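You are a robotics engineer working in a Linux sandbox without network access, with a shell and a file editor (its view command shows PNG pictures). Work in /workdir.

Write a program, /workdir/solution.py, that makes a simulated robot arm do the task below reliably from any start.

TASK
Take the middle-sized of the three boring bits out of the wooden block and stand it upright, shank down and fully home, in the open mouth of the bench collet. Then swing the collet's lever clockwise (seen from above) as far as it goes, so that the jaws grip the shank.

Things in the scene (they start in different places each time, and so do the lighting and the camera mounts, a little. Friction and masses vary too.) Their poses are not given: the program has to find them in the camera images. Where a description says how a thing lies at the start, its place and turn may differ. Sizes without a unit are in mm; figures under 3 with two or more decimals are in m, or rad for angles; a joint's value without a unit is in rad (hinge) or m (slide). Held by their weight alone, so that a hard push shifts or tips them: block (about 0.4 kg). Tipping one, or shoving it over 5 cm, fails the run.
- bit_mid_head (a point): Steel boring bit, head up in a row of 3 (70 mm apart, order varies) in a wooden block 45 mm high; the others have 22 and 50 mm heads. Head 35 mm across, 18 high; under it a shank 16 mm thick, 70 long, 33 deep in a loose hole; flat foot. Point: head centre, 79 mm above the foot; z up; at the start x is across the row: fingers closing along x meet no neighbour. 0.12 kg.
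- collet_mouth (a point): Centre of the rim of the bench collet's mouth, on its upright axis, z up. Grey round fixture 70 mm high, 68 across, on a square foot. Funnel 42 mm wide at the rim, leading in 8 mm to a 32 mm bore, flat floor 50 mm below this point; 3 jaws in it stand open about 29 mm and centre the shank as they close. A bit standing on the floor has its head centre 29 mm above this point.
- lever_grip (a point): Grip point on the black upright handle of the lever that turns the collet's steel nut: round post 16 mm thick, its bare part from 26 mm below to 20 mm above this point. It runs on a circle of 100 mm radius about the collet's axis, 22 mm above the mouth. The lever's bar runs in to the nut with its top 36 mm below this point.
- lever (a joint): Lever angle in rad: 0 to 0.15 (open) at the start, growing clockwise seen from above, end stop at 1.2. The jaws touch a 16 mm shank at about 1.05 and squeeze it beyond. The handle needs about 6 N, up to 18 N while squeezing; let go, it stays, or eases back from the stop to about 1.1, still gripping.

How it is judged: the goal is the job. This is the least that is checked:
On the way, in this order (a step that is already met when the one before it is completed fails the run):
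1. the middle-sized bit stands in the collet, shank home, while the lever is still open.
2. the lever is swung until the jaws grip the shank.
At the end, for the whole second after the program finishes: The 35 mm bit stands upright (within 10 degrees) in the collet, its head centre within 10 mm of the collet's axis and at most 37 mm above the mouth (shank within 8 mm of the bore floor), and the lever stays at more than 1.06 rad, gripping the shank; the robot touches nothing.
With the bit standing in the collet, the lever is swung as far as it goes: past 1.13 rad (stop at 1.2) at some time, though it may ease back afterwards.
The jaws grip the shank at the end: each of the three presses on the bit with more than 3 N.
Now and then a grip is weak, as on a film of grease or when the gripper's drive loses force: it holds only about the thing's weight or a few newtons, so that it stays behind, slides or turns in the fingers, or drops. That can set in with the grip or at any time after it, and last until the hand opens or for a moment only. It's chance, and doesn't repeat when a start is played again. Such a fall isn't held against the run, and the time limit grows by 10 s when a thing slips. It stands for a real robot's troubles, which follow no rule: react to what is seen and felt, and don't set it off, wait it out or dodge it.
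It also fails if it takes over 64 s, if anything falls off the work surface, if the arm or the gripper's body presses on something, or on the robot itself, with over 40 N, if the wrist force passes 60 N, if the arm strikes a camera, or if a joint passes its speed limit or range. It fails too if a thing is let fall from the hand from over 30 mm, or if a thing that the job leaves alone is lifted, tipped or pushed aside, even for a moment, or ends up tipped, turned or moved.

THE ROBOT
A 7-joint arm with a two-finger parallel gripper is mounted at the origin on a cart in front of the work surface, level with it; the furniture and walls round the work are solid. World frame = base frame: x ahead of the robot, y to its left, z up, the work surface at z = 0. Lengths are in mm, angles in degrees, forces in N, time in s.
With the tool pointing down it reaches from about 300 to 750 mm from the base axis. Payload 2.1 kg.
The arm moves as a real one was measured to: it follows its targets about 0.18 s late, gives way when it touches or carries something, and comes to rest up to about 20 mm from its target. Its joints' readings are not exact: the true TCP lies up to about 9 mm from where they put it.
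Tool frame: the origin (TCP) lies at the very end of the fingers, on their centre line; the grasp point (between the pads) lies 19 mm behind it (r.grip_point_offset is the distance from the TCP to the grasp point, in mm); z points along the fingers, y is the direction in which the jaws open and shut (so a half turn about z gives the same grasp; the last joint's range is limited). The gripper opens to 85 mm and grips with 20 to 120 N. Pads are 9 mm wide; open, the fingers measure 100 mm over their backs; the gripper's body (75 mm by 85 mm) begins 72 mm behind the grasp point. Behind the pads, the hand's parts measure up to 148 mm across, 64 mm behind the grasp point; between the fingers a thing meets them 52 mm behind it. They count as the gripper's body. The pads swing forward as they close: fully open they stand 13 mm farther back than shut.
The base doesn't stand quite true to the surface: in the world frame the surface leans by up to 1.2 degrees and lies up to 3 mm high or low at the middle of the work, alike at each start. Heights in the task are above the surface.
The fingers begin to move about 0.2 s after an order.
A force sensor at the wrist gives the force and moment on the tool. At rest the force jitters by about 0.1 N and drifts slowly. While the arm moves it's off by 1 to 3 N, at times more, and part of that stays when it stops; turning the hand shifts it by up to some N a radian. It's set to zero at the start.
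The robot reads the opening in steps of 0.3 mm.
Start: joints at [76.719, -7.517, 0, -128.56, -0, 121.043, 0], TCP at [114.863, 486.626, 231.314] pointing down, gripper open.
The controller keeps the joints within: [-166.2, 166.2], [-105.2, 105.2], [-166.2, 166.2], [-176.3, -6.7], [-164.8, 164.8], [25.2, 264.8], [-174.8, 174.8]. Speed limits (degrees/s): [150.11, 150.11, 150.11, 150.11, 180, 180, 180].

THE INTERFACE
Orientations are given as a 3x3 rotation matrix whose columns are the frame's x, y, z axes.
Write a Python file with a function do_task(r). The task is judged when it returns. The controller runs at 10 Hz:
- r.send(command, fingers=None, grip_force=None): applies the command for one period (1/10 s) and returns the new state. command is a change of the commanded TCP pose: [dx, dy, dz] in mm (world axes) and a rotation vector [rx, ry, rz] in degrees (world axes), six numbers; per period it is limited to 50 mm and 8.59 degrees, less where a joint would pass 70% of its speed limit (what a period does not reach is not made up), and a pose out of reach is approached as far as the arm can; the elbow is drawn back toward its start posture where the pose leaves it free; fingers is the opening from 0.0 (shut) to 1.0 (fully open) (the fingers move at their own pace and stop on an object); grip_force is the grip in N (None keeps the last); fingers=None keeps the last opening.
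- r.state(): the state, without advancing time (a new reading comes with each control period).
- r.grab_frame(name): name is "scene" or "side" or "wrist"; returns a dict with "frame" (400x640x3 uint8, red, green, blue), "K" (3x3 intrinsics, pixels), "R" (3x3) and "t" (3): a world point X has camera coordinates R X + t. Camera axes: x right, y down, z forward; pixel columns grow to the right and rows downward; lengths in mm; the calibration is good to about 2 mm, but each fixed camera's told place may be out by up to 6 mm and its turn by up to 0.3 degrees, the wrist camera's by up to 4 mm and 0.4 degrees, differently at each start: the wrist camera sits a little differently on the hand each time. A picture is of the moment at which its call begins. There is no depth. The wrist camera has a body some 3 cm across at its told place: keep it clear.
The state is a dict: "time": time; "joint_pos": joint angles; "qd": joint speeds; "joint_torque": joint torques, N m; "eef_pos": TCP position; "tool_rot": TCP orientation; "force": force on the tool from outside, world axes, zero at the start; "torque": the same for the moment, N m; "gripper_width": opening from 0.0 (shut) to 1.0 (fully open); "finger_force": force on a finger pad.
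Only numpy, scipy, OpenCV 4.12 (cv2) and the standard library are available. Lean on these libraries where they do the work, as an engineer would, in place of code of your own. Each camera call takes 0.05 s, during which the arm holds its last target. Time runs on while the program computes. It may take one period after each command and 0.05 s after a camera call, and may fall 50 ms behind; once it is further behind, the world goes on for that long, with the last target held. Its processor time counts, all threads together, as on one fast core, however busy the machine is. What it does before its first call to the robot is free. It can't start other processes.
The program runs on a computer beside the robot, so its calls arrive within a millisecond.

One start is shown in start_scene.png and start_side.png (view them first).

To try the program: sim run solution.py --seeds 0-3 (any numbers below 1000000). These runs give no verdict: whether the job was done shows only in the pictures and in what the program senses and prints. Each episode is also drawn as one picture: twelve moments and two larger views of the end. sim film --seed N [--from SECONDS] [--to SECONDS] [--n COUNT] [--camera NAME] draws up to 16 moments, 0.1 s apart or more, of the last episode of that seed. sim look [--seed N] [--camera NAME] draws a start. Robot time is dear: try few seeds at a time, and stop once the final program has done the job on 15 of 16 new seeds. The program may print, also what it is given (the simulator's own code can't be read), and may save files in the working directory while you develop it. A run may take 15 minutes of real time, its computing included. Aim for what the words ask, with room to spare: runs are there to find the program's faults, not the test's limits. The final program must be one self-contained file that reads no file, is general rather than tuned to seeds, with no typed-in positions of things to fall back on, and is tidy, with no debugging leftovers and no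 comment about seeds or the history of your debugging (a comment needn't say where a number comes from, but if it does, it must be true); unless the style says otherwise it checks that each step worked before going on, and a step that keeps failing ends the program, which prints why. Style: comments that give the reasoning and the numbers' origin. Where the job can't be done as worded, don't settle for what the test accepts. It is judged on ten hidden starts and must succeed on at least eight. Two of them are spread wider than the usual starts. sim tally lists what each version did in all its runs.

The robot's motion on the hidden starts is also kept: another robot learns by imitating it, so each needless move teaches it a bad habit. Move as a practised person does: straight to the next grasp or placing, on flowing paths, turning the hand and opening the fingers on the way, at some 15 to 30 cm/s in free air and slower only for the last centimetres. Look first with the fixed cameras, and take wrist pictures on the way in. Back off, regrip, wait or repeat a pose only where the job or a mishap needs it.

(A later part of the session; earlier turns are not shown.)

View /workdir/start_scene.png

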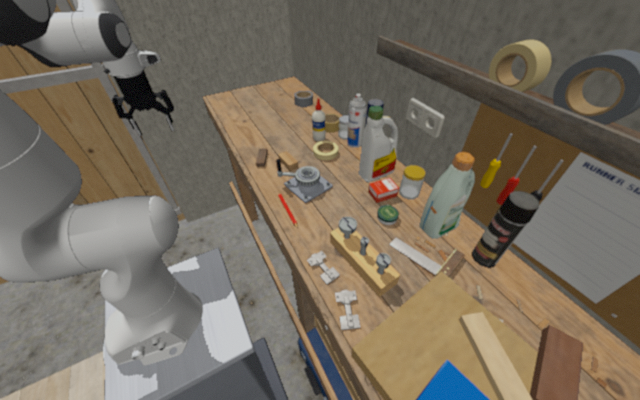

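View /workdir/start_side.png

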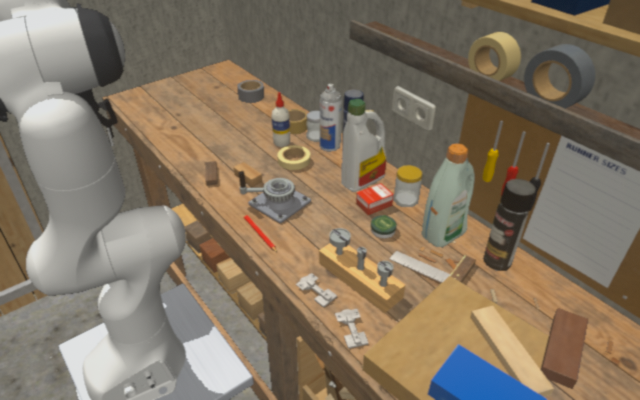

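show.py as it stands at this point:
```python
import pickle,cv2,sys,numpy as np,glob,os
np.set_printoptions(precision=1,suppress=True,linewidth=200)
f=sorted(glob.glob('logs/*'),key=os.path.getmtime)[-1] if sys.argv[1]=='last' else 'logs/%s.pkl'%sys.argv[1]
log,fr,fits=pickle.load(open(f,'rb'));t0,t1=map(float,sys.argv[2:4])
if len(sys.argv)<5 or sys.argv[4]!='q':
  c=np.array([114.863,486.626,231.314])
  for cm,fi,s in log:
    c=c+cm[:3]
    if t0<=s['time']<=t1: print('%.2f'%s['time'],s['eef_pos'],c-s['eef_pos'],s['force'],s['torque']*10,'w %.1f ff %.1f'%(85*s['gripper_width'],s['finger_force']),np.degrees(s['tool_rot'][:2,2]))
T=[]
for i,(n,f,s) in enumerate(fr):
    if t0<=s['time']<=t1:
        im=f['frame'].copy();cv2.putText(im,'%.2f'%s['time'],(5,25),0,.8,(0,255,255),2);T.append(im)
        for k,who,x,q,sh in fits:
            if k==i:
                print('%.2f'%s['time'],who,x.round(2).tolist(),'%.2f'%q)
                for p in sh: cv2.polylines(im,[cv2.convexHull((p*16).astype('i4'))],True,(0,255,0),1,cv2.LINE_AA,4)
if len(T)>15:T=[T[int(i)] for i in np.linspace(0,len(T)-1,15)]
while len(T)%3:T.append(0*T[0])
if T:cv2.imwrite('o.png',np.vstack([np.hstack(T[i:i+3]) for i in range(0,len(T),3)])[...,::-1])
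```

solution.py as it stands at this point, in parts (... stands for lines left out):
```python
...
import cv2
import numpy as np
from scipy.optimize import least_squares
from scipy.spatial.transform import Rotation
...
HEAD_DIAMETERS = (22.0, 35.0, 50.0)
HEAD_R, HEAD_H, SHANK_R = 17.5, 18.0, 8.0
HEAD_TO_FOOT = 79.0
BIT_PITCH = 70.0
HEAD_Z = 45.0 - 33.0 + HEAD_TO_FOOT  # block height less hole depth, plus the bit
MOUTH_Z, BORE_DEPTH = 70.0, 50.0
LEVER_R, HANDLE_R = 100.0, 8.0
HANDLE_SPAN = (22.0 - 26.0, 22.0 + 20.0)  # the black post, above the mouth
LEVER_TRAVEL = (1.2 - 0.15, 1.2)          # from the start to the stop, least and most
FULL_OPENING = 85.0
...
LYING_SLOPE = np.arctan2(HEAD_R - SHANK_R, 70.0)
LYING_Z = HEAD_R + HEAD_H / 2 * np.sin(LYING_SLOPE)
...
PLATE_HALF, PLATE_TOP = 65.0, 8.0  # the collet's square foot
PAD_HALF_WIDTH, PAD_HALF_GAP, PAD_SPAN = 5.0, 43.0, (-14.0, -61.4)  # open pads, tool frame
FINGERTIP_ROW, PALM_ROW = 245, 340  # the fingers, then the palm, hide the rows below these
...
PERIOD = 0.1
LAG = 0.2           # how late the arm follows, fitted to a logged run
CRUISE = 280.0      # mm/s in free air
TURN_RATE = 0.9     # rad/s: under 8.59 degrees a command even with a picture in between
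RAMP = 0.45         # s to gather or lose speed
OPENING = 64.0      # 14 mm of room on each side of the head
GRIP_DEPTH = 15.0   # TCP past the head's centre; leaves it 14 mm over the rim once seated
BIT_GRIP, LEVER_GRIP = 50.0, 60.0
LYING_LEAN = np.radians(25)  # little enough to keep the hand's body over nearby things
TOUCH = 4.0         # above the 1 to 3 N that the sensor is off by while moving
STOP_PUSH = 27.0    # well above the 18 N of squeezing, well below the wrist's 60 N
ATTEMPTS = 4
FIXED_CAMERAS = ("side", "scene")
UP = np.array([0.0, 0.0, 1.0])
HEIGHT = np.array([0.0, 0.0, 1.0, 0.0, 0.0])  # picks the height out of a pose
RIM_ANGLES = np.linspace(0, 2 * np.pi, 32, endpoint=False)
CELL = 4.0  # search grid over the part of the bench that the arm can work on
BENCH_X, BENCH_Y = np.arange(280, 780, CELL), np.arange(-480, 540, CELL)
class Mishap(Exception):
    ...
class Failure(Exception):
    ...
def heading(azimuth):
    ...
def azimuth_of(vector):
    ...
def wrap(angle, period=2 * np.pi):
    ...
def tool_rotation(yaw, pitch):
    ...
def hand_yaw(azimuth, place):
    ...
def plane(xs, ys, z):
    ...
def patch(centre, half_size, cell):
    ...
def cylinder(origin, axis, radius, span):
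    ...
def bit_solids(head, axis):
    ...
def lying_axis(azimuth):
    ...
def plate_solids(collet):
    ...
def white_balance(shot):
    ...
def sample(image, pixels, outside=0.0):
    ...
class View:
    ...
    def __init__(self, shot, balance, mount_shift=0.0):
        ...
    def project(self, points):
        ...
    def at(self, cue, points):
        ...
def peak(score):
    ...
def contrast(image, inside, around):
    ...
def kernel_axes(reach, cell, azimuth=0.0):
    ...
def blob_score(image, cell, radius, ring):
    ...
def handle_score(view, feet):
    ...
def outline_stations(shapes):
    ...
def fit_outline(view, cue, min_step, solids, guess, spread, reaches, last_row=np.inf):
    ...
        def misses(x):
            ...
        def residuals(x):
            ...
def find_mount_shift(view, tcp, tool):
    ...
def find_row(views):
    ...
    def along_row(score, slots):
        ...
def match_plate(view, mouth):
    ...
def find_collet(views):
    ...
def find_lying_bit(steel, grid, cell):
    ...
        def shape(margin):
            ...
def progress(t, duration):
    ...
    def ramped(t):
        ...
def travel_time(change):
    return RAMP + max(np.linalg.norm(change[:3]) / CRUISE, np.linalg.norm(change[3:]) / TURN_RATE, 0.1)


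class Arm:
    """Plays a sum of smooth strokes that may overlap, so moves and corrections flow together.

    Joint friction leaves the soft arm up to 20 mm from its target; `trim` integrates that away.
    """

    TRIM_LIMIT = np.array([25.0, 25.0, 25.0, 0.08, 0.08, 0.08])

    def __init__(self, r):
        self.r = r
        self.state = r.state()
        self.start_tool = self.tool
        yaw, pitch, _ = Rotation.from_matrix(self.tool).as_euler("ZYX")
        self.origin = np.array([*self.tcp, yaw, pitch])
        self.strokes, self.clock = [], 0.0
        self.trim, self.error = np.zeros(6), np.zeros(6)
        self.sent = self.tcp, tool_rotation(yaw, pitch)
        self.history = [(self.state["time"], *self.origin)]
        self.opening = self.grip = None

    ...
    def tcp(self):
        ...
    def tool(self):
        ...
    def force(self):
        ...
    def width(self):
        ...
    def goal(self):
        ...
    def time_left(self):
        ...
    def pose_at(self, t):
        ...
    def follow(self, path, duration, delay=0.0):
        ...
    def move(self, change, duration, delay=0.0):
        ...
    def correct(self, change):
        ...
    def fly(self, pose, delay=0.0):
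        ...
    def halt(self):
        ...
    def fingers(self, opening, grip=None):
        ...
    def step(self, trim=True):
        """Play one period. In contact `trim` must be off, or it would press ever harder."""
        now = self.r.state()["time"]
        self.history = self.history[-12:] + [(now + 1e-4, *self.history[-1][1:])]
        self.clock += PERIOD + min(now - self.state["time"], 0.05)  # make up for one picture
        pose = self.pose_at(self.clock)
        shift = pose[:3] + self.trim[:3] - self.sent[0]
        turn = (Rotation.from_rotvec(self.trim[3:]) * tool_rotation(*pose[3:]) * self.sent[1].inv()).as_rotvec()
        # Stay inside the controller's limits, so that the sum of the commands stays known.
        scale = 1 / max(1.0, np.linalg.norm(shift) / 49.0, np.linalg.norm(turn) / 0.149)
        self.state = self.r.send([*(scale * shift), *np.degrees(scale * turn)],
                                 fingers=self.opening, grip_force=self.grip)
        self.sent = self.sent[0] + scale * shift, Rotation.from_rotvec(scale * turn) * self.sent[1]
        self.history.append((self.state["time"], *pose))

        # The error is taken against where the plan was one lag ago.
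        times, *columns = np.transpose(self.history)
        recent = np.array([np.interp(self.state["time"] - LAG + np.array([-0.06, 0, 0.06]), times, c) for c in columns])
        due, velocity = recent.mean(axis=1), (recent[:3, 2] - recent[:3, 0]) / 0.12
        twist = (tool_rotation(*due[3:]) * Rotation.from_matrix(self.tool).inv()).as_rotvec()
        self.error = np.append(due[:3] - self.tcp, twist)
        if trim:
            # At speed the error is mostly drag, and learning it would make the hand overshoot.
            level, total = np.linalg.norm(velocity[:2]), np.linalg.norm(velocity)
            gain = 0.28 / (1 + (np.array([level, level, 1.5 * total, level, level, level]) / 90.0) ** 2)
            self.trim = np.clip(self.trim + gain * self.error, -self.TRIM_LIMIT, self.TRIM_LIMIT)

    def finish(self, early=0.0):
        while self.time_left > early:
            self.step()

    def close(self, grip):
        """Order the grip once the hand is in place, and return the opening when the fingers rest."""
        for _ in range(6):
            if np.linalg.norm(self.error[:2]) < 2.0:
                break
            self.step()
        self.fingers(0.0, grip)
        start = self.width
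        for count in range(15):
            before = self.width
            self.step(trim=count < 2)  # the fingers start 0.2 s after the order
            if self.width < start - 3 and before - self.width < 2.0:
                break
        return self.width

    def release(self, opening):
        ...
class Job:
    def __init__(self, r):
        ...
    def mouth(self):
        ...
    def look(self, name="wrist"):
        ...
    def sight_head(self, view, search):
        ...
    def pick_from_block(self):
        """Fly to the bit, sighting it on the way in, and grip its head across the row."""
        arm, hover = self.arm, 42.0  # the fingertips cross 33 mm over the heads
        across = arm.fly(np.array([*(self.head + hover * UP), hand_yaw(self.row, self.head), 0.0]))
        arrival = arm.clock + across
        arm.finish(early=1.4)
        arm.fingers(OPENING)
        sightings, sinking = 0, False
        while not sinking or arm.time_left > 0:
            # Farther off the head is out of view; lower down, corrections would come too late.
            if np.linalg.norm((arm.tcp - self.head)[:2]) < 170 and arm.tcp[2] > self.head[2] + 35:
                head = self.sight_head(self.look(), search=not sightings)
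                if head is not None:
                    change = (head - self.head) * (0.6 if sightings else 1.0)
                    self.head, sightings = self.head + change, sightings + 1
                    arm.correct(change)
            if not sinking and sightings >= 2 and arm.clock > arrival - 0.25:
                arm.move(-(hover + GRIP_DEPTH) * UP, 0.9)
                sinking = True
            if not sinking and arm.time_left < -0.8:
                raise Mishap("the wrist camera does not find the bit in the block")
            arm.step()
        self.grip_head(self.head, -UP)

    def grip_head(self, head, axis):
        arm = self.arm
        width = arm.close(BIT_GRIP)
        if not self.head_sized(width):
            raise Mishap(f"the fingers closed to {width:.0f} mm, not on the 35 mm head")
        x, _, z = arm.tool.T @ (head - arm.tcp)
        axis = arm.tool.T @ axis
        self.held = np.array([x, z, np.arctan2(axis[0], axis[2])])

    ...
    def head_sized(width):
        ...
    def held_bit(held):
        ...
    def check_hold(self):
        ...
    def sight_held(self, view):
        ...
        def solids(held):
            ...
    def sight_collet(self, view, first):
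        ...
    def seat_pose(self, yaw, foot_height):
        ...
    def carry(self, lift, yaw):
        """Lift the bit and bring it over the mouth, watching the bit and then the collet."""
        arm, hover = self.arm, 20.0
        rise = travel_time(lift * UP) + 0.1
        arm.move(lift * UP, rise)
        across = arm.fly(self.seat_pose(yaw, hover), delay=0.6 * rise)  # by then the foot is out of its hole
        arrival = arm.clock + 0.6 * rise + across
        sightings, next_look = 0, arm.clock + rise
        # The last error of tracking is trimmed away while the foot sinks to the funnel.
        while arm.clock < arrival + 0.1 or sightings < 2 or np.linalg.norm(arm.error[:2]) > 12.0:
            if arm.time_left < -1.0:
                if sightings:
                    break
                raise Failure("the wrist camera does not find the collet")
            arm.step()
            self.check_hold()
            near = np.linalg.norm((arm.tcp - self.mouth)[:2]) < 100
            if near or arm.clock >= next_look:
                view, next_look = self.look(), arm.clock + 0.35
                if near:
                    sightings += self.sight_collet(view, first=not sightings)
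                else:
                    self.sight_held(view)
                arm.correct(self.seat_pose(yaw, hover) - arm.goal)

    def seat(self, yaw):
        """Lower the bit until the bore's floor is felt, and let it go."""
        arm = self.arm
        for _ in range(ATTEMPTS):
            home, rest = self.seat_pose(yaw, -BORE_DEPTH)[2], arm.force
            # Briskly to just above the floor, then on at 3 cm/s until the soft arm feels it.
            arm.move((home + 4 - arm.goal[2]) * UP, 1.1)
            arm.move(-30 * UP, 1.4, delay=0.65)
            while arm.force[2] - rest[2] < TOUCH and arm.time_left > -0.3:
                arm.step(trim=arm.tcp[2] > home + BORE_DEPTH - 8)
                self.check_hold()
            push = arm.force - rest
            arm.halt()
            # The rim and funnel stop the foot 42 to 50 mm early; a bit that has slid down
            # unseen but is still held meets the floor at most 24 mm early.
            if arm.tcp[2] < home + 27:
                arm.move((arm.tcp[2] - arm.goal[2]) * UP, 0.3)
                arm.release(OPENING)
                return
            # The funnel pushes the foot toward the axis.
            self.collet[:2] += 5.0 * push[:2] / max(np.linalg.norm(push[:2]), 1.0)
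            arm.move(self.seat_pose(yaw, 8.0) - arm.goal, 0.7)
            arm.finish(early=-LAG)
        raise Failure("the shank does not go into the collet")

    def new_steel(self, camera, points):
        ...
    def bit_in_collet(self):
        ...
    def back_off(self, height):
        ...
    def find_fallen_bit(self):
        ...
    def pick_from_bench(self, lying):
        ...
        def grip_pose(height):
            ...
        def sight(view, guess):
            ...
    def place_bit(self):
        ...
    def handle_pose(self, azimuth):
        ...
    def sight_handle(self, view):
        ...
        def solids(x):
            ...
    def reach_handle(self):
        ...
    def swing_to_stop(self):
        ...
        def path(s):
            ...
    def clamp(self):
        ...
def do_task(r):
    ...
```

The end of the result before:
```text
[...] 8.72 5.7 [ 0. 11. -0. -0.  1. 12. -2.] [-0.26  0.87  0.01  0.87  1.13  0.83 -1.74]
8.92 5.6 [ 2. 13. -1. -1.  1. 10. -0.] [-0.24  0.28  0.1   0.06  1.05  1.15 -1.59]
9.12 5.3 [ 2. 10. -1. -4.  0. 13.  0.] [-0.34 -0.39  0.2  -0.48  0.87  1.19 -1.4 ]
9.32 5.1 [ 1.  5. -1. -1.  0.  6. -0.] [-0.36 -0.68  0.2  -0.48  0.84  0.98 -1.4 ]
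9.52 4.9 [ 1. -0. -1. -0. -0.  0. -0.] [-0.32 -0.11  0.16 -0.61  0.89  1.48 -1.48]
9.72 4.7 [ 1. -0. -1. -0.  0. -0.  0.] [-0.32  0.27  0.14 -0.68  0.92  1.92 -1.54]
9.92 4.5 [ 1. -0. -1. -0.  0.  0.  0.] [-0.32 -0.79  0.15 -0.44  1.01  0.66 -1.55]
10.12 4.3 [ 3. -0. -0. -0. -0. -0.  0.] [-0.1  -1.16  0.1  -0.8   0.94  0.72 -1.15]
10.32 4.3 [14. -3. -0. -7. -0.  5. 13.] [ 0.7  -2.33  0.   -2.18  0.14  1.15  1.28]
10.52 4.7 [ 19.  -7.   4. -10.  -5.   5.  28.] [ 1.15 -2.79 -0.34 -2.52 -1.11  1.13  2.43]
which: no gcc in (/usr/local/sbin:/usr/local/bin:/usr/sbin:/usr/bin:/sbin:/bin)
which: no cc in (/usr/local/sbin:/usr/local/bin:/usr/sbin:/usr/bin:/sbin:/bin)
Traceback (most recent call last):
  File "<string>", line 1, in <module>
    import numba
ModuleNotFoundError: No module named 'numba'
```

```bash
cd /workdir; cat > sur.py <<'E'
import numpy as np,itertools
from solution import progress
rng=np.random.default_rng(0);N=300
w=rng.uniform(7,13,N);lagp=rng.uniform(.13,.2,N);f=rng.uniform(3,8,N);v0=rng.uniform(2,10,N);b=rng.normal(0,4,N);db=rng.normal(0,5,N);tb=rng.uniform(1,2.4,N);D=rng.choice([0,30,100,300],N)
ref=lambda t:D*progress(max(t-.3,0),1.6)
def sim(kp,ki,kd=0,vs=90,leak=0):
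    x=0*D*1.;v=x.copy();I=x.copy();P=x.copy();u=x.copy();U=[u]*5;E=[];e=x.copy()
    for k in range(40):
        t=k*.1;un=ref(t+.1)+I+P
        for j in range(10):
            U.append(u+(un-u)*(j+1)/10);d=b+db*np.clip((t+j*.01-tb)/.5,0,1)
            a=w*w*(U[-4]+d-x);c=w*w*(lagp+f/np.maximum(abs(v),v0));v=(v+.01*a)/(1+.01*c);x=x+.01*v
        u=un;t+=.1;en=np.mean([ref(t-.2+s) for s in(-.06,0,.06)],0)-x;vel=(ref(t-.14)-ref(t-.26))/.12
        I=I+ki/(1+(vel/vs)**2)*en;P=kp*en+kd*(en-e);e=en;E.append(e)
    E=np.abs(E);return np.percentile(E[[20,23,26,30,38]],95,axis=1).round(1),np.sqrt((E[20:30]**2).mean()).round(2)
for a in [(0,.28),(0,.15),(.5,.15),(.5,.25),(.8,.15),(.8,.25),(1,.25),(1.2,.25),(.8,.25,.5),(1,.3,.7),(1,.3,1.),(1.3,.35,1),(.8,.25,0,1000),(1,.3,.7,1000),(1,.3,.7,200)]:print(a,*sim(*a))
E
python3 sur.py
```

```text
(0, 0.28) [7.7 5.8 5.  4.3 2.7] 2.78
(0, 0.15) [8.8 6.9 6.2 5.6 3.7] 3.25
(0.5, 0.15) [5.8 5.1 4.6 4.2 2.8] 2.43
(0.5, 0.25) [5.  4.5 4.2 3.4 1.9] 2.11
(0.8, 0.15) [4.7 4.5 4.  3.6 2.4] 2.12
(0.8, 0.25) [4.2 4.2 3.7 2.9 1.6] 1.87
(1, 0.25) [4.1 3.8 3.4 2.7 1.5] 1.75
(1.2, 0.25) [3.9 3.6 3.2 2.5 1.4] 1.65
(0.8, 0.25, 0.5) [4.  4.  3.5 3.  1.6] 1.8
(1, 0.3, 0.7) [3.5 3.6 3.2 2.5 1.4] 1.58
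(1, 0.3, 1.0) [3.5 3.4 3.1 2.5 1.4] 1.56
(1.3, 0.35, 1) [3.1 3.1 2.7 2.1 1.1] 1.39
(0.8, 0.25, 0, 1000) [4.2 4.4 4.1 3.2 1.6] 2.08
(1, 0.3, 0.7, 1000) [3.7 3.8 3.4 2.7 1.3] 1.76
(1, 0.3, 0.7, 200) [3.4 3.5 3.3 2.5 1.3] 1.64
```

```bash
cd /workdir; python3 - <<'E'
s=open('solution.py').read()
def rep(a,b):
    global s
    assert s.count(a)==1,a
    s=s.replace(a,b)
rep("""`trim` integrates that away.
""","""a PID loop trims that away.
""")
rep("self.trim, self.error = np.zeros(6), np.zeros(6)","self.trim, self.integral, self.error = np.zeros((3, 6))")
a=s.index("        self.error = np.append(due");b=s.index("    def finish")
s=s[:a]+'''        before, self.error = self.error, np.append(due[:3] - self.tcp, twist)
        if trim:
            # At speed the error is mostly drag, and integrating it would make the hand overshoot.
            level, total = np.linalg.norm(velocity[:2]), np.linalg.norm(velocity)
            gain = 0.2 / (1 + (np.array([level, level, 1.5 * total, level, level, level]) / 90.0) ** 2)
            self.integral = np.clip(self.integral + gain * self.error, -self.TRIM_LIMIT, self.TRIM_LIMIT)
            # A proportional gain under 1 keeps the loop stable despite the lag.
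            quick = 0.9 * self.error + 0.4 * (self.error - before)
            self.trim = self.integral + np.clip(quick, -self.TRIM_LIMIT / 2, self.TRIM_LIMIT / 2)

'''+s[b:]
rep("np.linalg.norm(self.error[:2]) < 2.0","np.linalg.norm(self.error[:2]) < 2.5")
rep("""            # Farther off the head is out of view; lower down, corrections would come too late.
            if np.linalg.norm((arm.tcp - self.head)[:2]) < 170 and arm.tcp[2] > self.head[2] + 35:
""","""            # Farther off the head is out of view; at the very end a correction would come too late.
            if np.linalg.norm((arm.tcp - self.head)[:2]) < 170 and (arm.tcp[2] > self.head[2] + 15 or not sinking):
""")
rep("np.linalg.norm(arm.error[:2]) > 12.0","np.linalg.norm(arm.error[:2]) > 7.0")
rep("""        arm = self.arm
        for _ in range(ATTEMPTS):
            home,""","""        arm, nudge = self.arm, np.zeros(5)
        for _ in range(ATTEMPTS):
            home,""")
rep("""            self.collet[:2] += 5.0 * push[:2] / max(np.linalg.norm(push[:2]), 1.0)
            arm.move(self.seat_pose(yaw, 8.0) - arm.goal, 0.7)
""","""            nudge[:2] += 3.5 * push[:2] / max(np.linalg.norm(push[:2]), 1.0)
            arm.move(self.seat_pose(yaw, 8.0) + nudge - arm.goal, 0.7)
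""")
rep("                arm.step(trim=arm.tcp[2] > home + BORE_DEPTH - 8)","                arm.step(trim=arm.tcp[2] > home + 27)")
open('solution.py','w').write(s)
E
cat solution.py trace.txt > dev.py; sim run dev.py --seeds 3; python3 show.py last 0 20 | cut -c1-150
```

```text
seed 3: ran (22.38 s, 0.13 s of it while the program computed)
  peaks (forces smoothed over 0.04 s; joint_speed as a share of its limit): {'wrist_N': 33.16, 'joint_speed': 0.36}
  printed:
    5.18 grip_head  held [  7.98 -15.98  -0.  ] head [517.22 -57.03  97.29] err [-1.7  8.7  1. ]
    7.88 carry   err [ 2.2 -2.5  6. ]
    14.93 seat  below home 3.6 held [ 11.05 -15.84   0.01] err [-1.2 -0.4 -8.4]
    16.18 reach_handle  lever change -0.107 err [2.7 4.9 0.4]
    16.18 bit_in_collet True  err [2.7 4.9 0.4]
    20.13 swing_to_stop  travel 1.057 end-plate 69.1 err [13.5 -6.   1.5]
    Done: the bit stands in the collet and the lever has been swung to its stop.
    log 3382_2988 ff [46, 62]
       sight_head [0.88, 0.89, 0.88, 1.0, 0.92, 0.9, 0.9, 0.9]
       sight_held [0.38, 0.14]
       sight_collet [0.96, 0.95, 0.95, 0.93, 0.94, 0.95, 0.96]
       sight_handle [0.46, 0.63]
       sight []
seed 3 drawn, picture: /workdir/pics/film_33_3.png
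1 run
0.38 [114.7 486.1 228.4] [ 2.3 -2.4  2.9] [-0.1  0.2  0.1] [-0.  -0.   0.1] w 85.1 ff 0.0 [-0.1 -0.3]
0.48 [114.8 486.  228.4] [  9.1 -11.7   2.9] [-0.3 -0.2  0.3] [0.1 0.3 0. ] w 85.1 ff 0.0 [-0.1 -0.3]
0.58 [116.7 484.4 227.3] [ 20.1 -27.7   4.1] [-1.4  1.2  0.5] [0.7 0.7 0. ] w 85.1 ff 0.0 [-0.1 -0.5]
0.68 [123.5 477.7 224.7] [ 30.4 -45.2   8.2] [-1.2  1.8 -0.2] [ 1.1  1.  -0. ] w 85.1 ff 0.0 [-0.3 -0.8]
0.78 [137.7 463.  222.9] [ 32.8 -56.1  13. ] [-1.6  1.4 -2.4] [1.2 0.8 0. ] w 85.1 ff 0.0 [-0.5 -1.1]
0.88 [158.  441.4 224.1] [ 26.2 -58.2  13.2] [ 0.5  2.3 -0.8] [ 0.7 -0.2  0.1] w 85.1 ff 0.0 [-0.5 -1.1]
0.98 [178.2 416.4 227.6] [ 17.1 -54.3   7.5] [ 1.2  0.5 -0.7] [-0.  -0.8 -0. ] w 85.1 ff 0.0 [-0.3 -0.7]
1.08 [193.8 391.5 230.7] [ 15.1 -48.8   0.2] [ 1.2 -1.5 -1.8] [-0.4 -0.6 -0. ] w 85.1 ff 0.0 [-0.3 -0.2]
1.18 [205.7 368.3 230.8] [ 22.4 -46.1  -2.4] [ 0.3 -1.3 -0.4] [-0.5  0.1 -0. ] w 85.1 ff 0.0 [-0.2  0.1]
1.28 [218.6 346.6 228. ] [ 31.8 -47.    1.4] [-0.3 -0.3 -0.6] [-0.4  0.7 -0. ] w 85.1 ff 0.0 [-0.1 -0.1]
1.38 [236.3 325.3 225.1] [ 33.6 -49.6   7.9] [-1.5 -0.1  0.5] [-0.   0.6  0. ] w 85.1 ff 0.0 [-0.1 -0.4]
1.48 [257.7 303.  224.2] [ 26.  -51.2  11.6] [ 1.1  0.1 -1.6] [ 0.1 -0.2  0. ] w 85.1 ff 0.0 [-0.1 -0.4]
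1.58 [278.  278.8 225.7] [ 16.5 -49.3  10.1] [-0.5 -0.9  0.6] [-0.1 -0.7 -0. ] w 85.1 ff 0.0 [-0.3 -0.4]
1.68 [294.  254.3 228.1] [ 14.1 -45.1   5.5] [ 2.5 -0.2  0.8] [-0.6 -0.6 -0.1] w 85.1 ff 0.0 [-0.4 -0.2]
1.78 [306.8 231.6 229.4] [ 20.  -43.    1.6] [ 0.3 -0.4 -0.2] [-0.7  0.   0. ] w 85.1 ff 0.0 [-0.2 -0. ]
1.88 [319.2 210.  229. ] [ 29.  -44.4   1.2] [-0.8 -1.2 -2. ] [-0.4  0.5  0. ] w 85.1 ff 0.0 [-0.1  0.1]
1.98 [332.7 187.6 227.3] [ 36.  -45.8   4. ] [0.9 0.1 0. ] [ 0.2 -0.3 -0. ] w 85.1 ff 0.0 [-0.2  0.1]
2.08 [346.7 163.6 226. ] [ 41.  -44.1   7.4] [-1.5  0.4  0.2] [-0.5  0.3 -0. ] w 85.1 ff 0.0 [-0.5  0.3]
2.18 [362.7 139.7 227.2] [ 43.9 -40.8   7.2] [-0.2 -0.5 -1.2] [-0.9  0.1  0. ] w 71.6 ff 0.0 [-0.5  0.7]
2.28 [380.2 117.5 229.6] [ 42.8 -39.9   1.2] [ 1.4 -0.2  0.2] [-1.   0.1  0. ] w 63.9 ff 0.0 [-0.2  1. ]
2.38 [397.4  97.  230.7] [ 41.  -42.8  -8.1] [-1.   0.7  2. ] [-0.8  0.1 -0. ] w 63.9 ff 0.0 [0.1 1.1]
2.48 [413.9  75.8 227.7] [ 40.8 -46.6 -16.1] [-0.6 -0.6  0.3] [-0.4  0.2  0. ] w 63.9 ff 0.0 [0.2 0.7]
2.63 [437.   41.1 215.3] [ 45.8 -48.3 -20.4] [ 1.7 -0.2 -1.9] [-1.2  0.3  0. ] w 63.9 ff 0.0 [ 0.2 -0.2]
2.78 [459.9  10.8 199.7] [ 55.1 -51.8 -19.1] [-0.2 -1.5 -0.5] [-1.   0.4  0.1] w 63.9 ff 0.0 [-0.1  0.4]
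2.93 [487.5 -21.1 185. ] [ 38.1 -36.1 -22.8] [ 0.2 -1.6 -0.7] [-1.5 -0.3 -0.2] w 63.9 ff 0.0 [-0.1  1.8]
3.08 [509.1 -50.5 168.1] [ 18.3 -13.9 -24.7] [-1.4 -1.9 -0.9] [-1.9 -0.5 -0.1] w 63.9 ff 0.0 [0.1 0.7]
3.23 [516.9 -62.8 147.7] [  7.2   5.2 -17.3] [ 0.3 -1.6 -0.7] [-1.2 -0.1 -0. ] w 63.9 ff 0.0 [-0.2 -1.5]
3.38 [517.6 -57.4 130.7] [  3.7   4.2 -12.6] [-0.7 -0.5 -0.8] [-0.1  0.3  0. ] w 63.9 ff 0.0 [-0.8 -0.9]
3.53 [518.6 -51.6 119.4] [  1.7 -10.5 -16.3] [-0.2  0.7 -0.3] [ 0.3  0.2 -0.1] w 63.9 ff 0.0 [-0.7  1.2]
3.68 [519.  -59.8 108.1] [ -1.3  -7.8 -21.5] [ 0.5 -0.5  0.5] [-1.1  0.3 -0.1] w 63.9 ff 0.0 [0.2 0.9]
3.78 [517.3 -63.7  98.5] [ -0.3  10.2 -20.6] [ 0.4 -1.4  0.9] [-1.6  0.2 -0. ] w 63.9 ff 0.0 [0.5 0.3]
3.88 [513.7 -60.9  87.2] [ 5.6 10.8 -8.1] [-0.7 -0.2 -0.6] [-0.7  0.8  0. ] w 63.9 ff 0.0 [-0.1 -0.2]
3.98 [511.4 -53.9  78.5] [12.5 -0.3  6.7] [ 0.1 -0.4 -0.6] [0.3 0.6 0. ] w 63.9 ff 0.0 [-0.8 -0.4]
4.08 [512.  -49.7  75.2] [ 14.6 -12.9  16.6] [-0.5  1.1 -1. ] [0.8 0.5 0.1] w 63.9 ff 0.0 [-0.9 -0.3]
4.18 [515.9 -53.4  77.2] [  9.9 -13.3  17.5] [ 0.7  0.9 -1.4] [0.4 0.1 0. ] w 63.9 ff 0.0 [-0.3 -0.2]
4.28 [519.6 -61.5  80.7] [ 1.7  0.5 11.3] [ 0.8 -0.6  0.1] [-0.8  0.  -0.1] w 63.9 ff 0.0 [ 0.2 -0.1]
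4.38 [520.7 -65.7  82.9] [-3.1 14.6  5.7] [-0.2 -1.8  0.4] [-1.5  0.2 -0.1] w 63.9 ff 0.0 [0.5 0.1]
4.48 [521.1 -61.9  82.8] [-4.2 14.8  4.1] [-0.1 -0.6  0.3] [-1.1  0.4 -0.1] w 63.9 ff 0.0 [0.5 0.3]
4.58 [521.2 -52.9  81.6] [-5.2  0.1  6.1] [0.2 0.5 0.4] [0.  0.3 0. ] w 63.9 ff 0.0 [0.4 0.5]
4.68 [521.  -47.2  80.7] [ -5.7 -16.5   8.8] [ 0.2  1.2 -0.3] [0.7 0.5 0.1] w 63.9 ff 0.0 [0.2 0.3]
4.78 [520.4 -50.4  80.3] [ -5.4 -19.1  10.3] [ 0.   0.3 -0.4] [0.6 0.4 0.1] w 63.9 ff 0.0 [0.1 0.1]
4.88 [519.3 -59.7  80.1] [-4.3 -4.8 10.9] [-0.1  0.5 -0.7] [-0.6  0.3  0. ] w 50.7 ff 0.0 [0.1 0. ]
4.98 [518.5 -66.9  80.5] [-3.5  2.4 10.6] [-0.5 -0.9 -0.8] [-1.3  0.3 -0. ] w 35.8 ff 0.0 [0.1 0. ]
5.08 [518.8 -67.8  81.5] [-3.9  3.3  9.6] [ 0.1 -1.1 -1.1] [-0.9  1.1  0. ] w 28.8 ff 45.7 [0.2 0.1]
5.18 [518.9 -65.7  81.3] [-4.   1.2  9.8] [-0.2 -0.4 -1.6] [-0.7  0.8 -0. ] w 28.8 ff 45.7 [0.2 0.2]
5.28 [518.9 -64.4  81.1] [-4.  -0.1 10.9] [-0.6 -0.9 -0.7] [-3.4  2.8  0.1] w 28.8 ff 46.0 [0.2 0.2]
5.38 [518.9 -64.5  81.1] [-3.2 12.4 16. ] [-0.2 -1.2 -1. ] [-2.6  1.5 -0. ] w 28.8 ff 45.9 [0.2 0.2]
5.48 [518.6 -62.4  81.7] [-3.2 12.5 28.7] [-0.6 -2.7 -1.9] [-7.5  1.8 -0. ] w 28.8 ff 46.0 [0.  0.1]
5.58 [517.9 -57.1  85.4] [-2.4  5.4 46.2] [ 0.2 -1.4 -2.9] [-5.1  0.6  0. ] w 28.8 ff 46.1 [-0.2 -0.2]
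5.68 [517.2 -51.6  95.9] [-1.2 -6.2 60.9] [-0.7 -0.1 -2.4] [-3.3  0.6  0.1] w 28.8 ff 46.0 [-0.3 -0.1]
5.78 [517.5 -50.5 115.4] [ -0.7 -13.3  64.5] [-0.1 -0.7 -2.8] [-1.7  0.9  0.1] w 28.8 ff 46.0 [-0.2  0.2]
5.88 [518.5 -54.2 141.4] [-2.2 -8.1 52.3] [-1.4  2.1 -1.1] [-0.5  0.3  0. ] w 28.8 ff 45.9 [0.  0.6]
5.98 [518.8 -59.  167.1] [-3.2  8.9 29.1] [-0.5 -0.8  0.2] [-1.9  0.2 -0.1] w 28.8 ff 45.9 [0.4 0.7]
6.08 [517.6 -57.5 184.6] [-0.8 27.3  8.2] [-0.3 -2.5 -0.3] [-2.6  0.5 -0.1] w 28.8 ff 45.9 [0.7 0.5]
6.18 [516.5 -45.2 190.7] [ 4.1 33.9  1.2] [ 0.2 -2.5  0.3] [-2.   0.9 -0.1] w 28.8 ff 45.9 [0.6 0.4]
6.33 [516.5 -15.9 187.9] [ 9.7 27.4  7.9] [-1.   1.  -2.9] [-0.1  0.6 -0.1] w 28.8 ff 45.9 [0.1 0.2]
6.43 [517.7   1.9 186.1] [13.9 20.1 16.8] [ 0.   0.2 -3. ] [-0.5  0.8  0. ] w 28.8 ff 45.9 [-0.1  0.1]
6.53 [521.6  17.9 188.1] [12.6 22.6 14.9] [-1.8  0.7 -1.8] [-0.3  0.3  0.1] w 28.8 ff 45.9 [0.1 0. ]
6.63 [525.8  32.4 192.2] [ 8.9 36.8  7.7] [ 0.7  1.1 -0.6] [-1.5  0.   0. ] w 28.8 ff 45.9 [ 0.4 -0. ]
6.78 [528.6  60.8 194.8] [ 8.2 43.3  0.8] [ 0.8  0.5 -1.7] [-0.9  0.3 -0. ] w 28.8 ff 45.9 [ 0.5 -0.1]
6.88 [529.1  83.3 193.1] [11.5 39.5  0.6] [-1.2 -0.5 -2.7] [-1.3  0.4  0. ] w 28.8 ff 45.9 [ 0.4 -0.2]
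6.98 [530.1 108.8 190. ] [13.7 25.1  6.5] [-0.7  2.1 -2. ] [0.1 0.3 0.1] w 28.8 ff 45.9 [ 0.2 -0.4]
7.13 [533.8 136.6 186.9] [15.2 21.2  8.1] [-0.   1.6 -3.6] [0.3 0.3 0.1] w 28.8 ff 45.9 [ 0.2 -0.3]
7.28 [539.4 153.  186.6] [13.  20.2 -0.3] [-0.7 -0.2 -1.2] [-0.7 -0.   0.1] w 28.8 ff 45.9 [ 0.4 -0.2]
7.43 [542.8 168.7 183.1] [  7.4  13.7 -13.4] [-0.9  0.8 -1.4] [-0.3 -0.5  0.2] w 28.8 ff 45.9 [ 0.3 -0.1]
7.58 [540.2 179.5 170.9] [ 12.5   3.2 -10.6] [-1.7  0.5 -1.7] [-0.3  0.   0.1] w 28.8 ff 45.9 [-0.5 -0.5]
7.73 [540.7 183.7 157.1] [20.4 -8.3  5.2] [-1.9  0.3 -1.8] [-0.2  0.2  0.1] w 28.8 ff 45.9 [-0.8 -0.7]
7.88 [547.2 182.2 151.4] [13.9 -9.8 18.4] [-1.6  0.1 -1.2] [-0.6 -0.7  0.1] w 28.8 ff 45.9 [-0.1 -0.5]
8.03 [552.4 177.4 154.1] [ 1.  -1.9 17.9] [-1.6 -0.7 -1.2] [-1.3 -0.4  0.2] w 28.8 ff 45.9 [ 0.4 -0.3]
8.13 [554.1 176.9 156.3] [-5.2  5.   7.3] [-1.9 -0.4 -0.9] [-0.9 -0.3  0.1] w 28.8 ff 45.9 [ 0.6 -0.3]
8.23 [553.3 178.9 156.6] [-5.3  2.6 -2.7] [-1.8  0.3 -1.1] [-1.  -0.2  0.2] w 28.8 ff 45.9 [ 0.6 -0.3]
8.33 [550.5 181.7 154.6] [ -1.3  -2.5 -12.3] [-1.3  0.4 -0.7] [-0.3 -0.2  0.2] w 28.8 ff 45.9 [ 0.4 -0.3]
8.43 [546.6 182.  148.7] [  5.7  -5.8 -19.1] [-1.9  0.  -0. ] [-0.4  0.4  0.1] w 28.8 ff 45.9 [-0.2 -0.5]
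8.53 [546.  181.4 138.9] [ 10.8  -4.8 -20.7] [-1.8 -0.2 -0.9] [-0.7  0.3  0.2] w 28.8 ff 45.9 [-0.3 -0.5]
8.63 [548.4 181.  126.2] [  8.4  -3.5 -17. ] [-3.5  0.1 10.6] [-1.4  4.3  0.2] w 28.8 ff 47.4 [ 0.1 -0.4]
8.73 [553.  181.6 119.3] [ 0.6 -4.1 -6.2] [-1.4  1.  -1.1] [ 1.1 -0.2  0.1] w 28.8 ff 46.7 [ 0.8 -0.2]
8.83 [551.2 181.1 110.8] [-3.6 -4.7  1.4] [-2.3  1.8 -1.5] [ 3.5 -0.4  0. ] w 28.8 ff 46.7 [ 0.3 -0.3]
8.93 [548.9 180.7 106. ] [ 1.8 -3.5 17.2] [-1.4  1.4 -2.2] [ 4.7 -0.1 -0.1] w 28.8 ff 46.6 [-0.2 -0.4]
9.03 [548.8 181.1 106.4] [ 3.2 -3.6 33.5] [-1.4  1.7 -2.7] [2.1 0.3 0. ] w 28.8 ff 46.5 [-0.1 -0.4]
9.13 [550.8 181.7 112. ] [-0.7 -5.  41.8] [-1.3  0.6 -3.4] [ 0.2 -0.1  0.1] w 28.8 ff 46.6 [ 0.4 -0.3]
9.23 [551.8 181.9 123.5] [-6.  -6.1 37.6] [-1.3  1.1 -2.4] [ 0.4 -0.3  0. ] w 28.8 ff 46.8 [ 0.9 -0.1]
9.33 [549.2 180.8 137.2] [-5.6 -5.3 22.7] [-2.3 -0.8 -0.8] [-0.8  0.   0.1] w 28.8 ff 46.7 [ 0.8 -0.2]
9.43 [545.7 179.5 147.7] [ 0.6 -2.5  6.3] [-3.   0.2  0. ] [-0.9  0.6  0.2] w 28.8 ff 46.7 [ 0.6 -0.3]
9.53 [545.  179.2 151.2] [ 4.8 -0.7 -3.3] [-1.4  0.4  0.4] [-0.4 -0.8  0.1] w 28.8 ff 46.7 [ 0.6 -0.3]
9.63 [544.3 179.  148.9] [ 5.3 -0.4 -2.7] [-2.2  0.3 -0.8] [-0.9  0.   0.1] w 28.8 ff 46.7 [ 0.4 -0.4]
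9.73 [542.9 178.6 144.6] [7.7 0.5 4.6] [-1.6 -0.4 -1.3] [-1.   0.1  0.1] w 28.8 ff 46.7 [-0.  -0.5]
9.83 [542.2 178.3 141.5] [10.5  1.6 10.3] [-1.9 -0.1 -1.9] [-0.9  0.   0.1] w 28.8 ff 46.7 [-0.3 -0.6]
9.93 [543.3 178.7 141.4] [10.7  1.7  8.4] [-2.2 -0.4 -0.6] [-0.8 -0.1  0.1] w 28.8 ff 46.7 [-0.1 -0.5]
10.03 [545.3 179.5 142.1] [ 7.6  0.7 -0.8] [-1.9  0.8 -1.7] [-0.7 -0.2  0.1] w 28.8 ff 46.7 [ 0.3 -0.4]
10.13 [546.3 180.  141.4] [  4.6  -0.4 -11.9] [-2.2  0.2 -0.4] [-0.8 -0.1  0.1] w 28.8 ff 46.7 [ 0.5 -0.3]
10.23 [546.5 180.2 136.7] [  3.9  -0.9 -20.1] [-1.6 -0.8 -0.5] [-0.8 -0.1  0.2] w 28.8 ff 46.7 [ 0.4 -0.4]
10.33 [546.4 180.4 126.7] [  4.1  -1.1 -20.1] [-4.7 -1.1 16.2] [0.3 4.7 0.2] w 28.8 ff 49.2 [ 0.2 -0.4]
10.43 [550.4 181.7 123.4] [  0.3  -2.6 -13. ] [-1.4  0.8  0.6] [ 1.7 -2.6  0. ] w 28.8 ff 46.7 [ 0.9 -0.1]
10.53 [548.7 181.5 115.7] [-4.5 -4.5 -8.9] [-1.6  1.  -0.7] [ 1.7 -0.3  0. ] w 28.8 ff 46.8 [ 0.7 -0.2]
10.63 [545.2 181.2 107.2] [ 1.7 -4.  11.1] [-0.7  2.4 -2.7] [ 8.8 -6.8 -0.3] w 28.8 ff 46.6 [ 0.1 -0.4]
10.73 [544.9 182.3 104.9] [ 5.1 -5.4 34.7] [-0.6  1.2 -2.7] [ 1.9 -2.5 -0.1] w 28.8 ff 46.8 [ 0.  -0.4]
10.83 [546.8 182.2 109.7] [ 1.2 -7.8 45.1] [-2.5  1.3 -2.8] [-0.7 -0.1  0.1] w 28.8 ff 46.7 [ 0.4 -0.3]
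10.93 [548.5 181.2 121.9] [-4.4 -7.3 40.1] [-1.4  0.8 -1.6] [ 2.8 -0.2  0. ] w 28.8 ff 46.7 [ 0.9 -0.2]
11.03 [546.9 179.8 137.1] [-5.9 -5.4 22. ] [-2.1  0.2 -0.7] [-0.9 -0.   0.1] w 28.8 ff 46.7 [ 0.9 -0.3]
11.13 [543.9 178.5 148.4] [-1.4 -3.2  3. ] [-1.8  0.4 -0.7] [-0.8  0.7  0.2] w 28.8 ff 46.8 [ 0.7 -0.3]
11.23 [543.2 178.2 151.5] [ 2.3 -1.7 -6.9] [-1.7  0.3 -0.3] [-0.3 -0.9  0.1] w 28.8 ff 46.7 [ 0.7 -0.4]
11.33 [542.  177.8 148.1] [ 3.2 -1.4 -4.4] [-1.9  0.3 -1. ] [-0.8 -0.3  0.1] w 28.8 ff 46.7 [ 0.4 -0.5]
11.43 [540.3 177.3 142.8] [ 6.4 -0.2  5.3] [-1.8  0.3 -1.5] [-1.   0.   0.1] w 28.8 ff 46.7 [-0.1 -0.6]
11.53 [539.9 177.1 139.5] [ 9.2  0.8 12.5] [-2.2  0.4 -2. ] [-0.9 -0.   0.1] w 28.8 ff 46.7 [-0.3 -0.7]
11.63 [541.5 177.7 139.8] [ 8.3  0.5 10.5] [-1.7  0.  -1. ] [-0.7 -0.2  0.2] w 28.8 ff 46.7 [-0.  -0.6]
11.73 [543.5 178.4 140.5] [ 4.3 -0.7  1. ] [-1.6  0.5 -1.8] [-0.7 -0.2  0.1] w 28.8 ff 46.7 [ 0.3 -0.5]
11.83 [544.  178.6 140.3] [  1.8  -1.5 -10.3] [-1.8  0.1 -1.1] [-0.7 -0.2  0.2] w 28.8 ff 46.7 [ 0.4 -0.4]
11.93 [543.2 178.3 136.3] [  2.6  -1.2 -19.7] [-0.5  0.5 -0.3] [-0.7 -0.1  0.1] w 28.8 ff 46.7 [ 0.3 -0.4]
12.03 [544.5 179.2 128.3] [  2.6  -1.6 -22.5] [-0.6  0.9 -0.1] [ 1.2 -1.6  0. ] w 28.8 ff 46.7 [ 0.7 -0.3]
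12.13 [547.5 180.5 124.5] [ -2.7  -4.2 -25.7] [-2.1  1.2 14.2] [3.7 1.4 0.1] w 28.8 ff 48.3 [ 1.2 -0.1]
12.23 [547.1 180.5 119.6] [ -6.5  -5.7 -26.4] [-1.4  1.3  1.4] [ 5.8 -1.4 -0.1] w 28.8 ff 46.7 [ 1.2 -0.1]
12.33 [544.4 181.  106.5] [ -3.   -5.8 -10.4] [ 0.6  2.8 -0.3] [10.2 -8.  -0.3] w 28.8 ff 46.7 [ 0.7 -0.3]
12.43 [543.8 182.   95.5] [ 0.6 -7.2 19.7] [ 1.   3.4 -2.8] [  9.2 -10.1  -0.4] w 28.8 ff 46.8 [ 0.4 -0.3]
12.53 [544.4 182.2  93.9] [-0.5 -8.1 46.8] [-1.   1.4 -2.7] [ 3.3 -3.2 -0. ] w 28.8 ff 46.8 [ 0.4 -0.3]
12.63 [545.3 181.5 102.7] [-2.9 -6.6 53.7] [-0.5  1.4 -3.1] [ 4.7 -2.2 -0.2] w 28.8 ff 46.7 [ 0.5 -0.3]
12.73 [545.6 181.1 120.9] [-4.8 -4.4 41. ] [-0.3  3.1 -2.3] [ 5.3 -1.8 -0.1] w 28.8 ff 46.7 [ 0.5 -0.4]
12.83 [544.4 180.5 140.1] [-4.4 -2.8 14.7] [-1.8 -0.5 -0.4] [-1.  -0.3  0. ] w 28.8 ff 46.8 [ 0.6 -0.4]
12.93 [542.9 179.9 151.2] [-1.7 -0.7 -6. ] [-1.4  0.8  0.2] [-1.   0.4  0.1] w 28.8 ff 46.8 [ 0.8 -0.4]
13.03 [542.4 179.7 151.2] [  0.2   0.6 -10.8] [-1.4  0.1 -0.2] [-0.9  0.2  0.1] w 28.8 ff 46.8 [ 0.7 -0.4]
13.13 [540.  179.  144.9] [ 2.8  1.7 -1.5] [-1.5  0.2 -0.5] [-0.5 -0.5  0.1] w 28.8 ff 46.8 [ 0.1 -0.6]
13.23 [537.9 178.5 138.5] [ 8.3  3.6 12.4] [-2.4 -0.5 -2.3] [-0.8  0.1  0.1] w 28.8 ff 46.7 [-0.5 -0.8]
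13.33 [538.2 178.9 137. ] [10.7  4.2 18.8] [-2.6 -0.1 -1.2] [-0.9  0.3  0.1] w 28.8 ff 46.8 [-0.5 -0.8]
13.43 [541.2 180.1 139.1] [ 7.4  3.  12.9] [-1.2 -0.1 -1.1] [-0.7 -0.3  0.1] w 28.8 ff 46.8 [ 0.  -0.6]
13.53 [543.2 180.8 140.8] [1.9 1.2 0.9] [-1.9  0.2 -1.3] [-0.7 -0.2  0.1] w 28.8 ff 46.8 [ 0.4 -0.5]
13.63 [543.1 180.8 140.3] [  0.5   1.  -10.8] [-1.5  0.4 -1. ] [-0.7 -0.4  0.1] w 28.8 ff 46.8 [ 0.4 -0.5]
13.73 [541.8 180.4 136.2] [  2.6   2.  -19.2] [-1.9 -0.5 -0.6] [-0.7  0.   0.2] w 28.8 ff 46.8 [ 0.2 -0.5]
13.83 [543.2 181.2 128. ] [  3.    1.9 -21.7] [-0.4  0.1  0.4] [-1.  -1.4  0.1] w 28.8 ff 46.8 [ 0.5 -0.4]
13.93 [546.3 182.5 122.7] [ -2.5  -0.5 -23.2] [-2.1  0.6  0.4] [ 0.3 -0.3  0.1] w 28.8 ff 46.8 [ 1.1 -0.2]
14.03 [543.9 182.  110.2] [ -4.3  -1.4 -21.4] [-1.5  2.8 -0.3] [ 5.8 -6.4 -0.1] w 28.8 ff 46.8 [ 0.7 -0.3]
14.13 [543.4 182.7  97.1] [ 0.4 -1.  -6.3] [-1.   2.7 -1.2] [ 5.5 -7.8 -0.2] w 28.8 ff 46.8 [ 0.4 -0.3]
14.23 [543.6 183.2  87.4] [ 0.2 -1.4  0.1] [-0.3  0.9 -2.3] [ 3.  -4.9 -0.1] w 28.8 ff 46.8 [ 0.3 -0.4]
14.33 [544.5 183.1  85.2] [-0.8 -1.3 -0.9] [-1.2  0.6  2.7] [ 0.4 -1.4  0.1] w 28.8 ff 47.1 [ 0.4 -0.4]
14.43 [544.6 183.   85.2] [-0.8 -1.2 -4.1] [-1.1  0.7  2. ] [ 1.  -0.7  0. ] w 28.8 ff 47.1 [ 0.4 -0.4]
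14.53 [544.5 183.   85.2] [-0.8 -1.2 -7.2] [-1.6  0.4  3.2] [ 0.6 -0.6  0.1] w 28.8 ff 47.2 [ 0.4 -0.4]
14.63 [544.6 182.9  85.1] [ -0.9  -1.2 -10.2] [-2.  -0.2  5.4] [-1.4  0.8  0.1] w 28.8 ff 47.3 [ 0.4 -0.3]
14.73 [544.9 182.8  85. ] [-1.1 -1.  -7.5] [-2.5 -0.1  7. ] [-1.9  2.3  0.2] w 28.8 ff 47.5 [ 0.5 -0.3]
14.83 [544.9 182.7  85. ] [-1.2 -0.9  0.7] [-2.6 -0.1  6.3] [-1.3  1.8  0.2] w 28.8 ff 47.3 [ 0.5 -0.3]
14.93 [543.8 182.3  83.7] [-0.1 -0.5  4.7] [-2.3  0.  -0.2] [-0.7  0.2  0.2] w 42.4 ff 0.0 [ 0.3 -0.4]
15.03 [543.2 182.1  83.2] [-0.1  0.2  5.5] [-2.   0.3 -0.5] [-0.6  0.1  0.1] w 57.3 ff 0.0 [ 0.3 -0.4]
15.13 [543.2 182.1  83.2] [-3.9  3.2  9.9] [-1.8  0.3 -0.2] [-0.7 -0.1  0.1] w 63.9 ff 0.0 [ 0.3 -0.4]
15.23 [543.  182.9  83.2] [-12.3  10.2  14. ] [-2.2 -0.6 -0.6] [-1.  -0.1  0.1] w 63.9 ff 0.0 [ 0.3 -0.4]
15.33 [541.3 186.4  84.1] [-23.9  18.4  14.9] [-0.9 -0.3 -0.9] [-1.2 -0.6  0.1] w 63.9 ff 0.0 [ 0.3 -0.4]
15.43 [534.9 194.4  85.9] [-34.2  23.6  14. ] [-1.  -0.4 -0. ] [-1.3 -0.8  0.1] w 63.9 ff 0.0 [ 0.3 -0.4]
15.53 [522.5 207.1  87.8] [-37.1  23.4  12.2] [-0.2 -1.   0.1] [-0.9 -0.6  0.1] w 63.9 ff 0.0 [ 0.1 -0.3]
15.63 [505.9 222.2  89.4] [-31.1  17.7   9.9] [-0.1  0.3  0.5] [-0.3 -0.1  0.1] w 63.9 ff 0.0 [-0.2 -0.3]
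15.73 [489.5 235.9  90.6] [-19.    9.1   7.5] [-1.3  0.4 -0.1] [0.1 0.5 0.1] w 63.9 ff 0.0 [-0.4 -0.3]
15.88 [474.1 248.2  91. ] [-3.1  2.   6.1] [-2.7  0.7 -0.6] [0.1 0.8 0.2] w 63.9 ff 0.0 [-0.2 -0.2]
15.98 [471.1 250.2  90.5] [1.5 7.8 6.6] [-1.7 -0.9 -0.4] [-0.7  0.4  0.2] w 63.9 ff 0.0 [-0.1 -0.1]
16.08 [470.4 251.6  90.5] [ 2.3 11.4  7.4] [-2.1  0.1 -1.9] [-1.1  0.1  0.1] w 63.9 ff 0.0 [-0.1 -0.1]
16.18 [469.1 254.4  90.6] [ 4.  12.   7.2] [-1.1 -0.8 -0.3] [-0.9 -0.   0.1] w 63.9 ff 0.0 [-0.1 -0.1]
16.33 [467.5 260.   91.6] [10.5  7.3  6.1] [-1.4  0.2 -0.3] [-0.4  0.2  0.1] w 63.9 ff 0.0 [ 0. -0.]
16.43 [468.3 262.1  92.8] [14.6  0.9  3.6] [-2.7  0.7  0.1] [-0.3  0.4  0.1] w 63.9 ff 0.0 [0.2 0. ]
16.53 [471.3 262.2  93.9] [10.3 -0.6  1. ] [-1.7  0.4 -0.2] [-0.5  0.1  0.2] w 63.9 ff 0.0 [0.4 0.1]
16.63 [474.1 260.6  93.4] [ 4.4  1.6 -0.1] [-1.8  0.2  0.4] [-0.8 -0.3  0.1] w 63.9 ff 0.0 [0.4 0.1]
16.73 [474.2 259.5  91.5] [2.  5.1 2.4] [-1.4 -0.2 -0.5] [-0.9  0.1  0.1] w 63.9 ff 0.0 [0.3 0. ]
16.83 [473.3 259.6  89.8] [3.9 6.3 6.3] [-1.2  0.6 -0.9] [-0.7 -0.   0.1] w 63.9 ff 0.0 [ 0.1 -0.1]
16.93 [472.7 260.5  89.6] [5.8 5.2 8.2] [-1.6  1.  -0.2] [-0.6  0.1  0.1] w 50.7 ff 0.0 [ 0.1 -0.1]
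17.03 [473.2 261.6  90.3] [5.3 4.1 7.5] [-1.5  0.6  0.1] [-0.6  0.1  0.1] w 35.8 ff 0.0 [ 0.2 -0. ]
17.13 [474.1 262.3  91.1] [4.4 3.4 6.7] [-1.4  0.4 -0.4] [-0.6 -0.   0.1] w 20.8 ff 0.0 [0.3 0. ]
17.23 [474.2 262.2  91.6] [4.4 3.5 6.2] [-1.4  1.1  1.9] [2.3 3.2 0.2] w 12.2 ff 61.9 [0.2 0. ]
17.33 [474.2 262.2  91.6] [4.4 3.5 6.1] [-0.9 -0.1 -0.5] [-3.4  0.3  0.1] w 12.2 ff 61.9 [0.2 0. ]
17.43 [474.2 262.2  91.6] [5.  4.  6.1] [-1.  -0.1 -0.1] [-3.6  0.2  0.2] w 12.2 ff 61.9 [0.2 0. ]
17.53 [474.2 262.2  91.7] [9.  7.5 6.1] [-1.4 -0.2 -0.5] [-3.6  1.2  0.2] w 12.2 ff 61.9 [0.3 0. ]
17.63 [474.4 262.3  91.7] [18.6 15.   6.1] [-3.5 -1.5 -0.1] [-6.4  7.4  0.7] w 12.2 ff 61.8 [ 0.2 -0. ]
17.73 [475.  262.8  91.8] [28.5 20.8  6. ] [-5.1 -1.9 -1.2] [-7.  10.8  2.3] w 12.2 ff 61.6 [-0.1 -0.2]
17.83 [479.5 266.7  91.7] [32.4 20.3  6.1] [-7.2 -1.3 -0.3] [-8.  12.7  1.1] w 12.2 ff 61.6 [-0.2 -0.4]
17.93 [486.1 271.6  91.6] [34.5 18.1  6.1] [-7.4 -2.2  0.1] [-7.8 14.7  0. ] w 12.2 ff 61.6 [-0.4 -0.4]
18.03 [493.3 276.1  91.6] [36.2 15.4  6.2] [-8.  -3.1  1.4] [-6.5 15.6 -0.4] w 12.2 ff 61.6 [-0.5 -0.4]
18.13 [501.1 280.1  91.5] [37.5 12.6  6.2] [-8.2 -2.9  1.2] [-5.2 16.  -0.7] w 12.2 ff 62.1 [-0.6 -0.3]
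18.23 [509.2 283.2  91.5] [38.5  9.6  6.3] [-7.6 -1.4  0.7] [-4.1 16.4 -0.9] w 12.2 ff 62.1 [-0.6 -0.2]
18.33 [517.5 285.7  91.4] [39.2  6.6  6.3] [-9.   1.   1.5] [-3.  16.6 -1.1] w 12.2 ff 62.2 [-0.6 -0.1]
18.43 [526.1 287.3  91.4] [39.6  3.6  6.4] [-9.5  0.6  1.4] [-1.9 16.8 -1.2] w 12.2 ff 62.2 [-0.6 -0. ]
18.53 [534.8 288.2  91.4] [39.7  0.6  6.4] [-7.8  0.9  0.6] [-0.9 16.9 -1.6] w 12.2 ff 62.0 [-0.6  0.1]
18.63 [543.5 288.2  91.4] [39.6 -2.4  6.4] [-9.1  0.9  0.7] [ 0.2 16.8 -1.7] w 12.2 ff 62.1 [-0.6  0.1]
18.73 [552.2 287.5  91.4] [38.2 -4.9  6.3] [-8.3  2.  -0.5] [ 1.  16.8 -1.9] w 12.2 ff 62.3 [-0.6  0.2]
18.83 [560.3 286.1  91.4] [35.9 -6.4  6.3] [-10.    1.3   1.9] [ 2.5 20.5 -1.8] w 12.2 ff 62.6 [-0.5  0.3]
18.93 [564.8 284.9  91.5] [36.9 -7.8  6.3] [-11.9   1.9   1.7] [ 3.1 24.4  0.3] w 12.2 ff 63.4 [-0.9  0.3]
19.03 [567.5 284.   91.5] [40.7 -9.6  6.3] [-13.6   2.4   1.9] [ 3.8 27.7  1.3] w 12.2 ff 63.7 [-1.2  0.2]
19.13 [569.4 283.3  91.6] [ 46.9 -12.1   6.2] [-15.4   2.6   1.5] [ 3.2 32.2  1.3] w 12.2 ff 64.4 [-1.5  0.1]
19.23 [571.2 282.5  91.6] [ 53.4 -14.8   6.2] [-18.2   2.9   2. ] [ 5.3 37.8  0.5] w 12.2 ff 65.2 [-1.9 -0. ]
19.33 [571.9 282.   91.7] [ 61.1 -17.6   6.1] [-22.4   4.9   2.6] [10.4 48.9  0.8] w 12.2 ff 67.0 [-2.7 -0.1]
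19.43 [572.1 281.7  91.7] [ 69.3 -20.8   6.1] [-26.    4.9   4. ] [10.3 57.5  1.6] w 12.2 ff 69.4 [-3.5 -0.2]
19.53 [572.2 281.4  91.7] [ 77.5 -23.9   6.1] [-28.9   5.5   4.1] [11.8 65.6  2.1] w 12.2 ff 71.9 [-4.4 -0.3]
19.63 [572.3 281.1  91.6] [ 74.8 -22.5   6.1] [-31.4   6.1   3.3] [12.5 72.5  2.1] w 12.2 ff 74.6 [-5.3 -0.4]
19.73 [572.1 281.1  91.5] [ 60.  -16.5   6.2] [-31.1   5.    6.4] [ 9.3 70.8  2.7] w 12.2 ff 77.1 [-5.9 -0.4]
19.83 [571.7 281.5  91.4] [35.2 -6.7  6.3] [-26.4   0.4   7.8] [-2.8 58.2  3.7] w 12.5 ff 77.4 [-6.  -0.4]
19.93 [571.2 281.8  91.4] [14.3  1.6  6.4] [-19.7  -1.1   6.1] [-7.9 37.3  3. ] w 12.2 ff 74.9 [-5.5 -0.5]
0.10 find_mount_shift [-0.11, -0.26, -0.98] 0.95
2.48 sight_head [524.27, -61.04, 96.21] 0.88
2.63 sight_head [521.38, -59.65, 98.96] 0.89
2.78 sight_head [519.57, -59.14, 99.55] 0.88
2.93 sight_head [517.85, -58.88, 98.82] 1.00
3.08 sight_head [517.35, -58.46, 97.36] 0.92
3.23 sight_head [517.37, -57.68, 96.9] 0.90
3.38 sight_head [517.33, -57.05, 96.99] 0.90
3.53 sight_head [517.06, -56.74, 97.41] 0.90
6.18 sight_held [11.05, -15.84, 0.01] 0.38
6.63 sight_held [11.54, -15.33, 0.01] 0.14
6.98 sight_collet [540.21, 187.08, 73.99, 0.05] 0.96
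7.13 sight_collet [540.85, 187.14, 74.36, 0.05] 0.95
7.28 sight_collet [541.05, 187.11, 73.82, 0.05] 0.95
7.43 sight_collet [541.24, 186.96, 74.25, 0.05] 0.93
7.58 sight_collet [541.55, 187.28, 74.33, 0.05] 0.94
7.73 sight_collet [541.57, 187.81, 73.79, 0.05] 0.95
7.88 sight_collet [541.46, 188.08, 74.02, 0.05] 0.96
15.73 sight_handle [2.31, 1.03] 0.46
```

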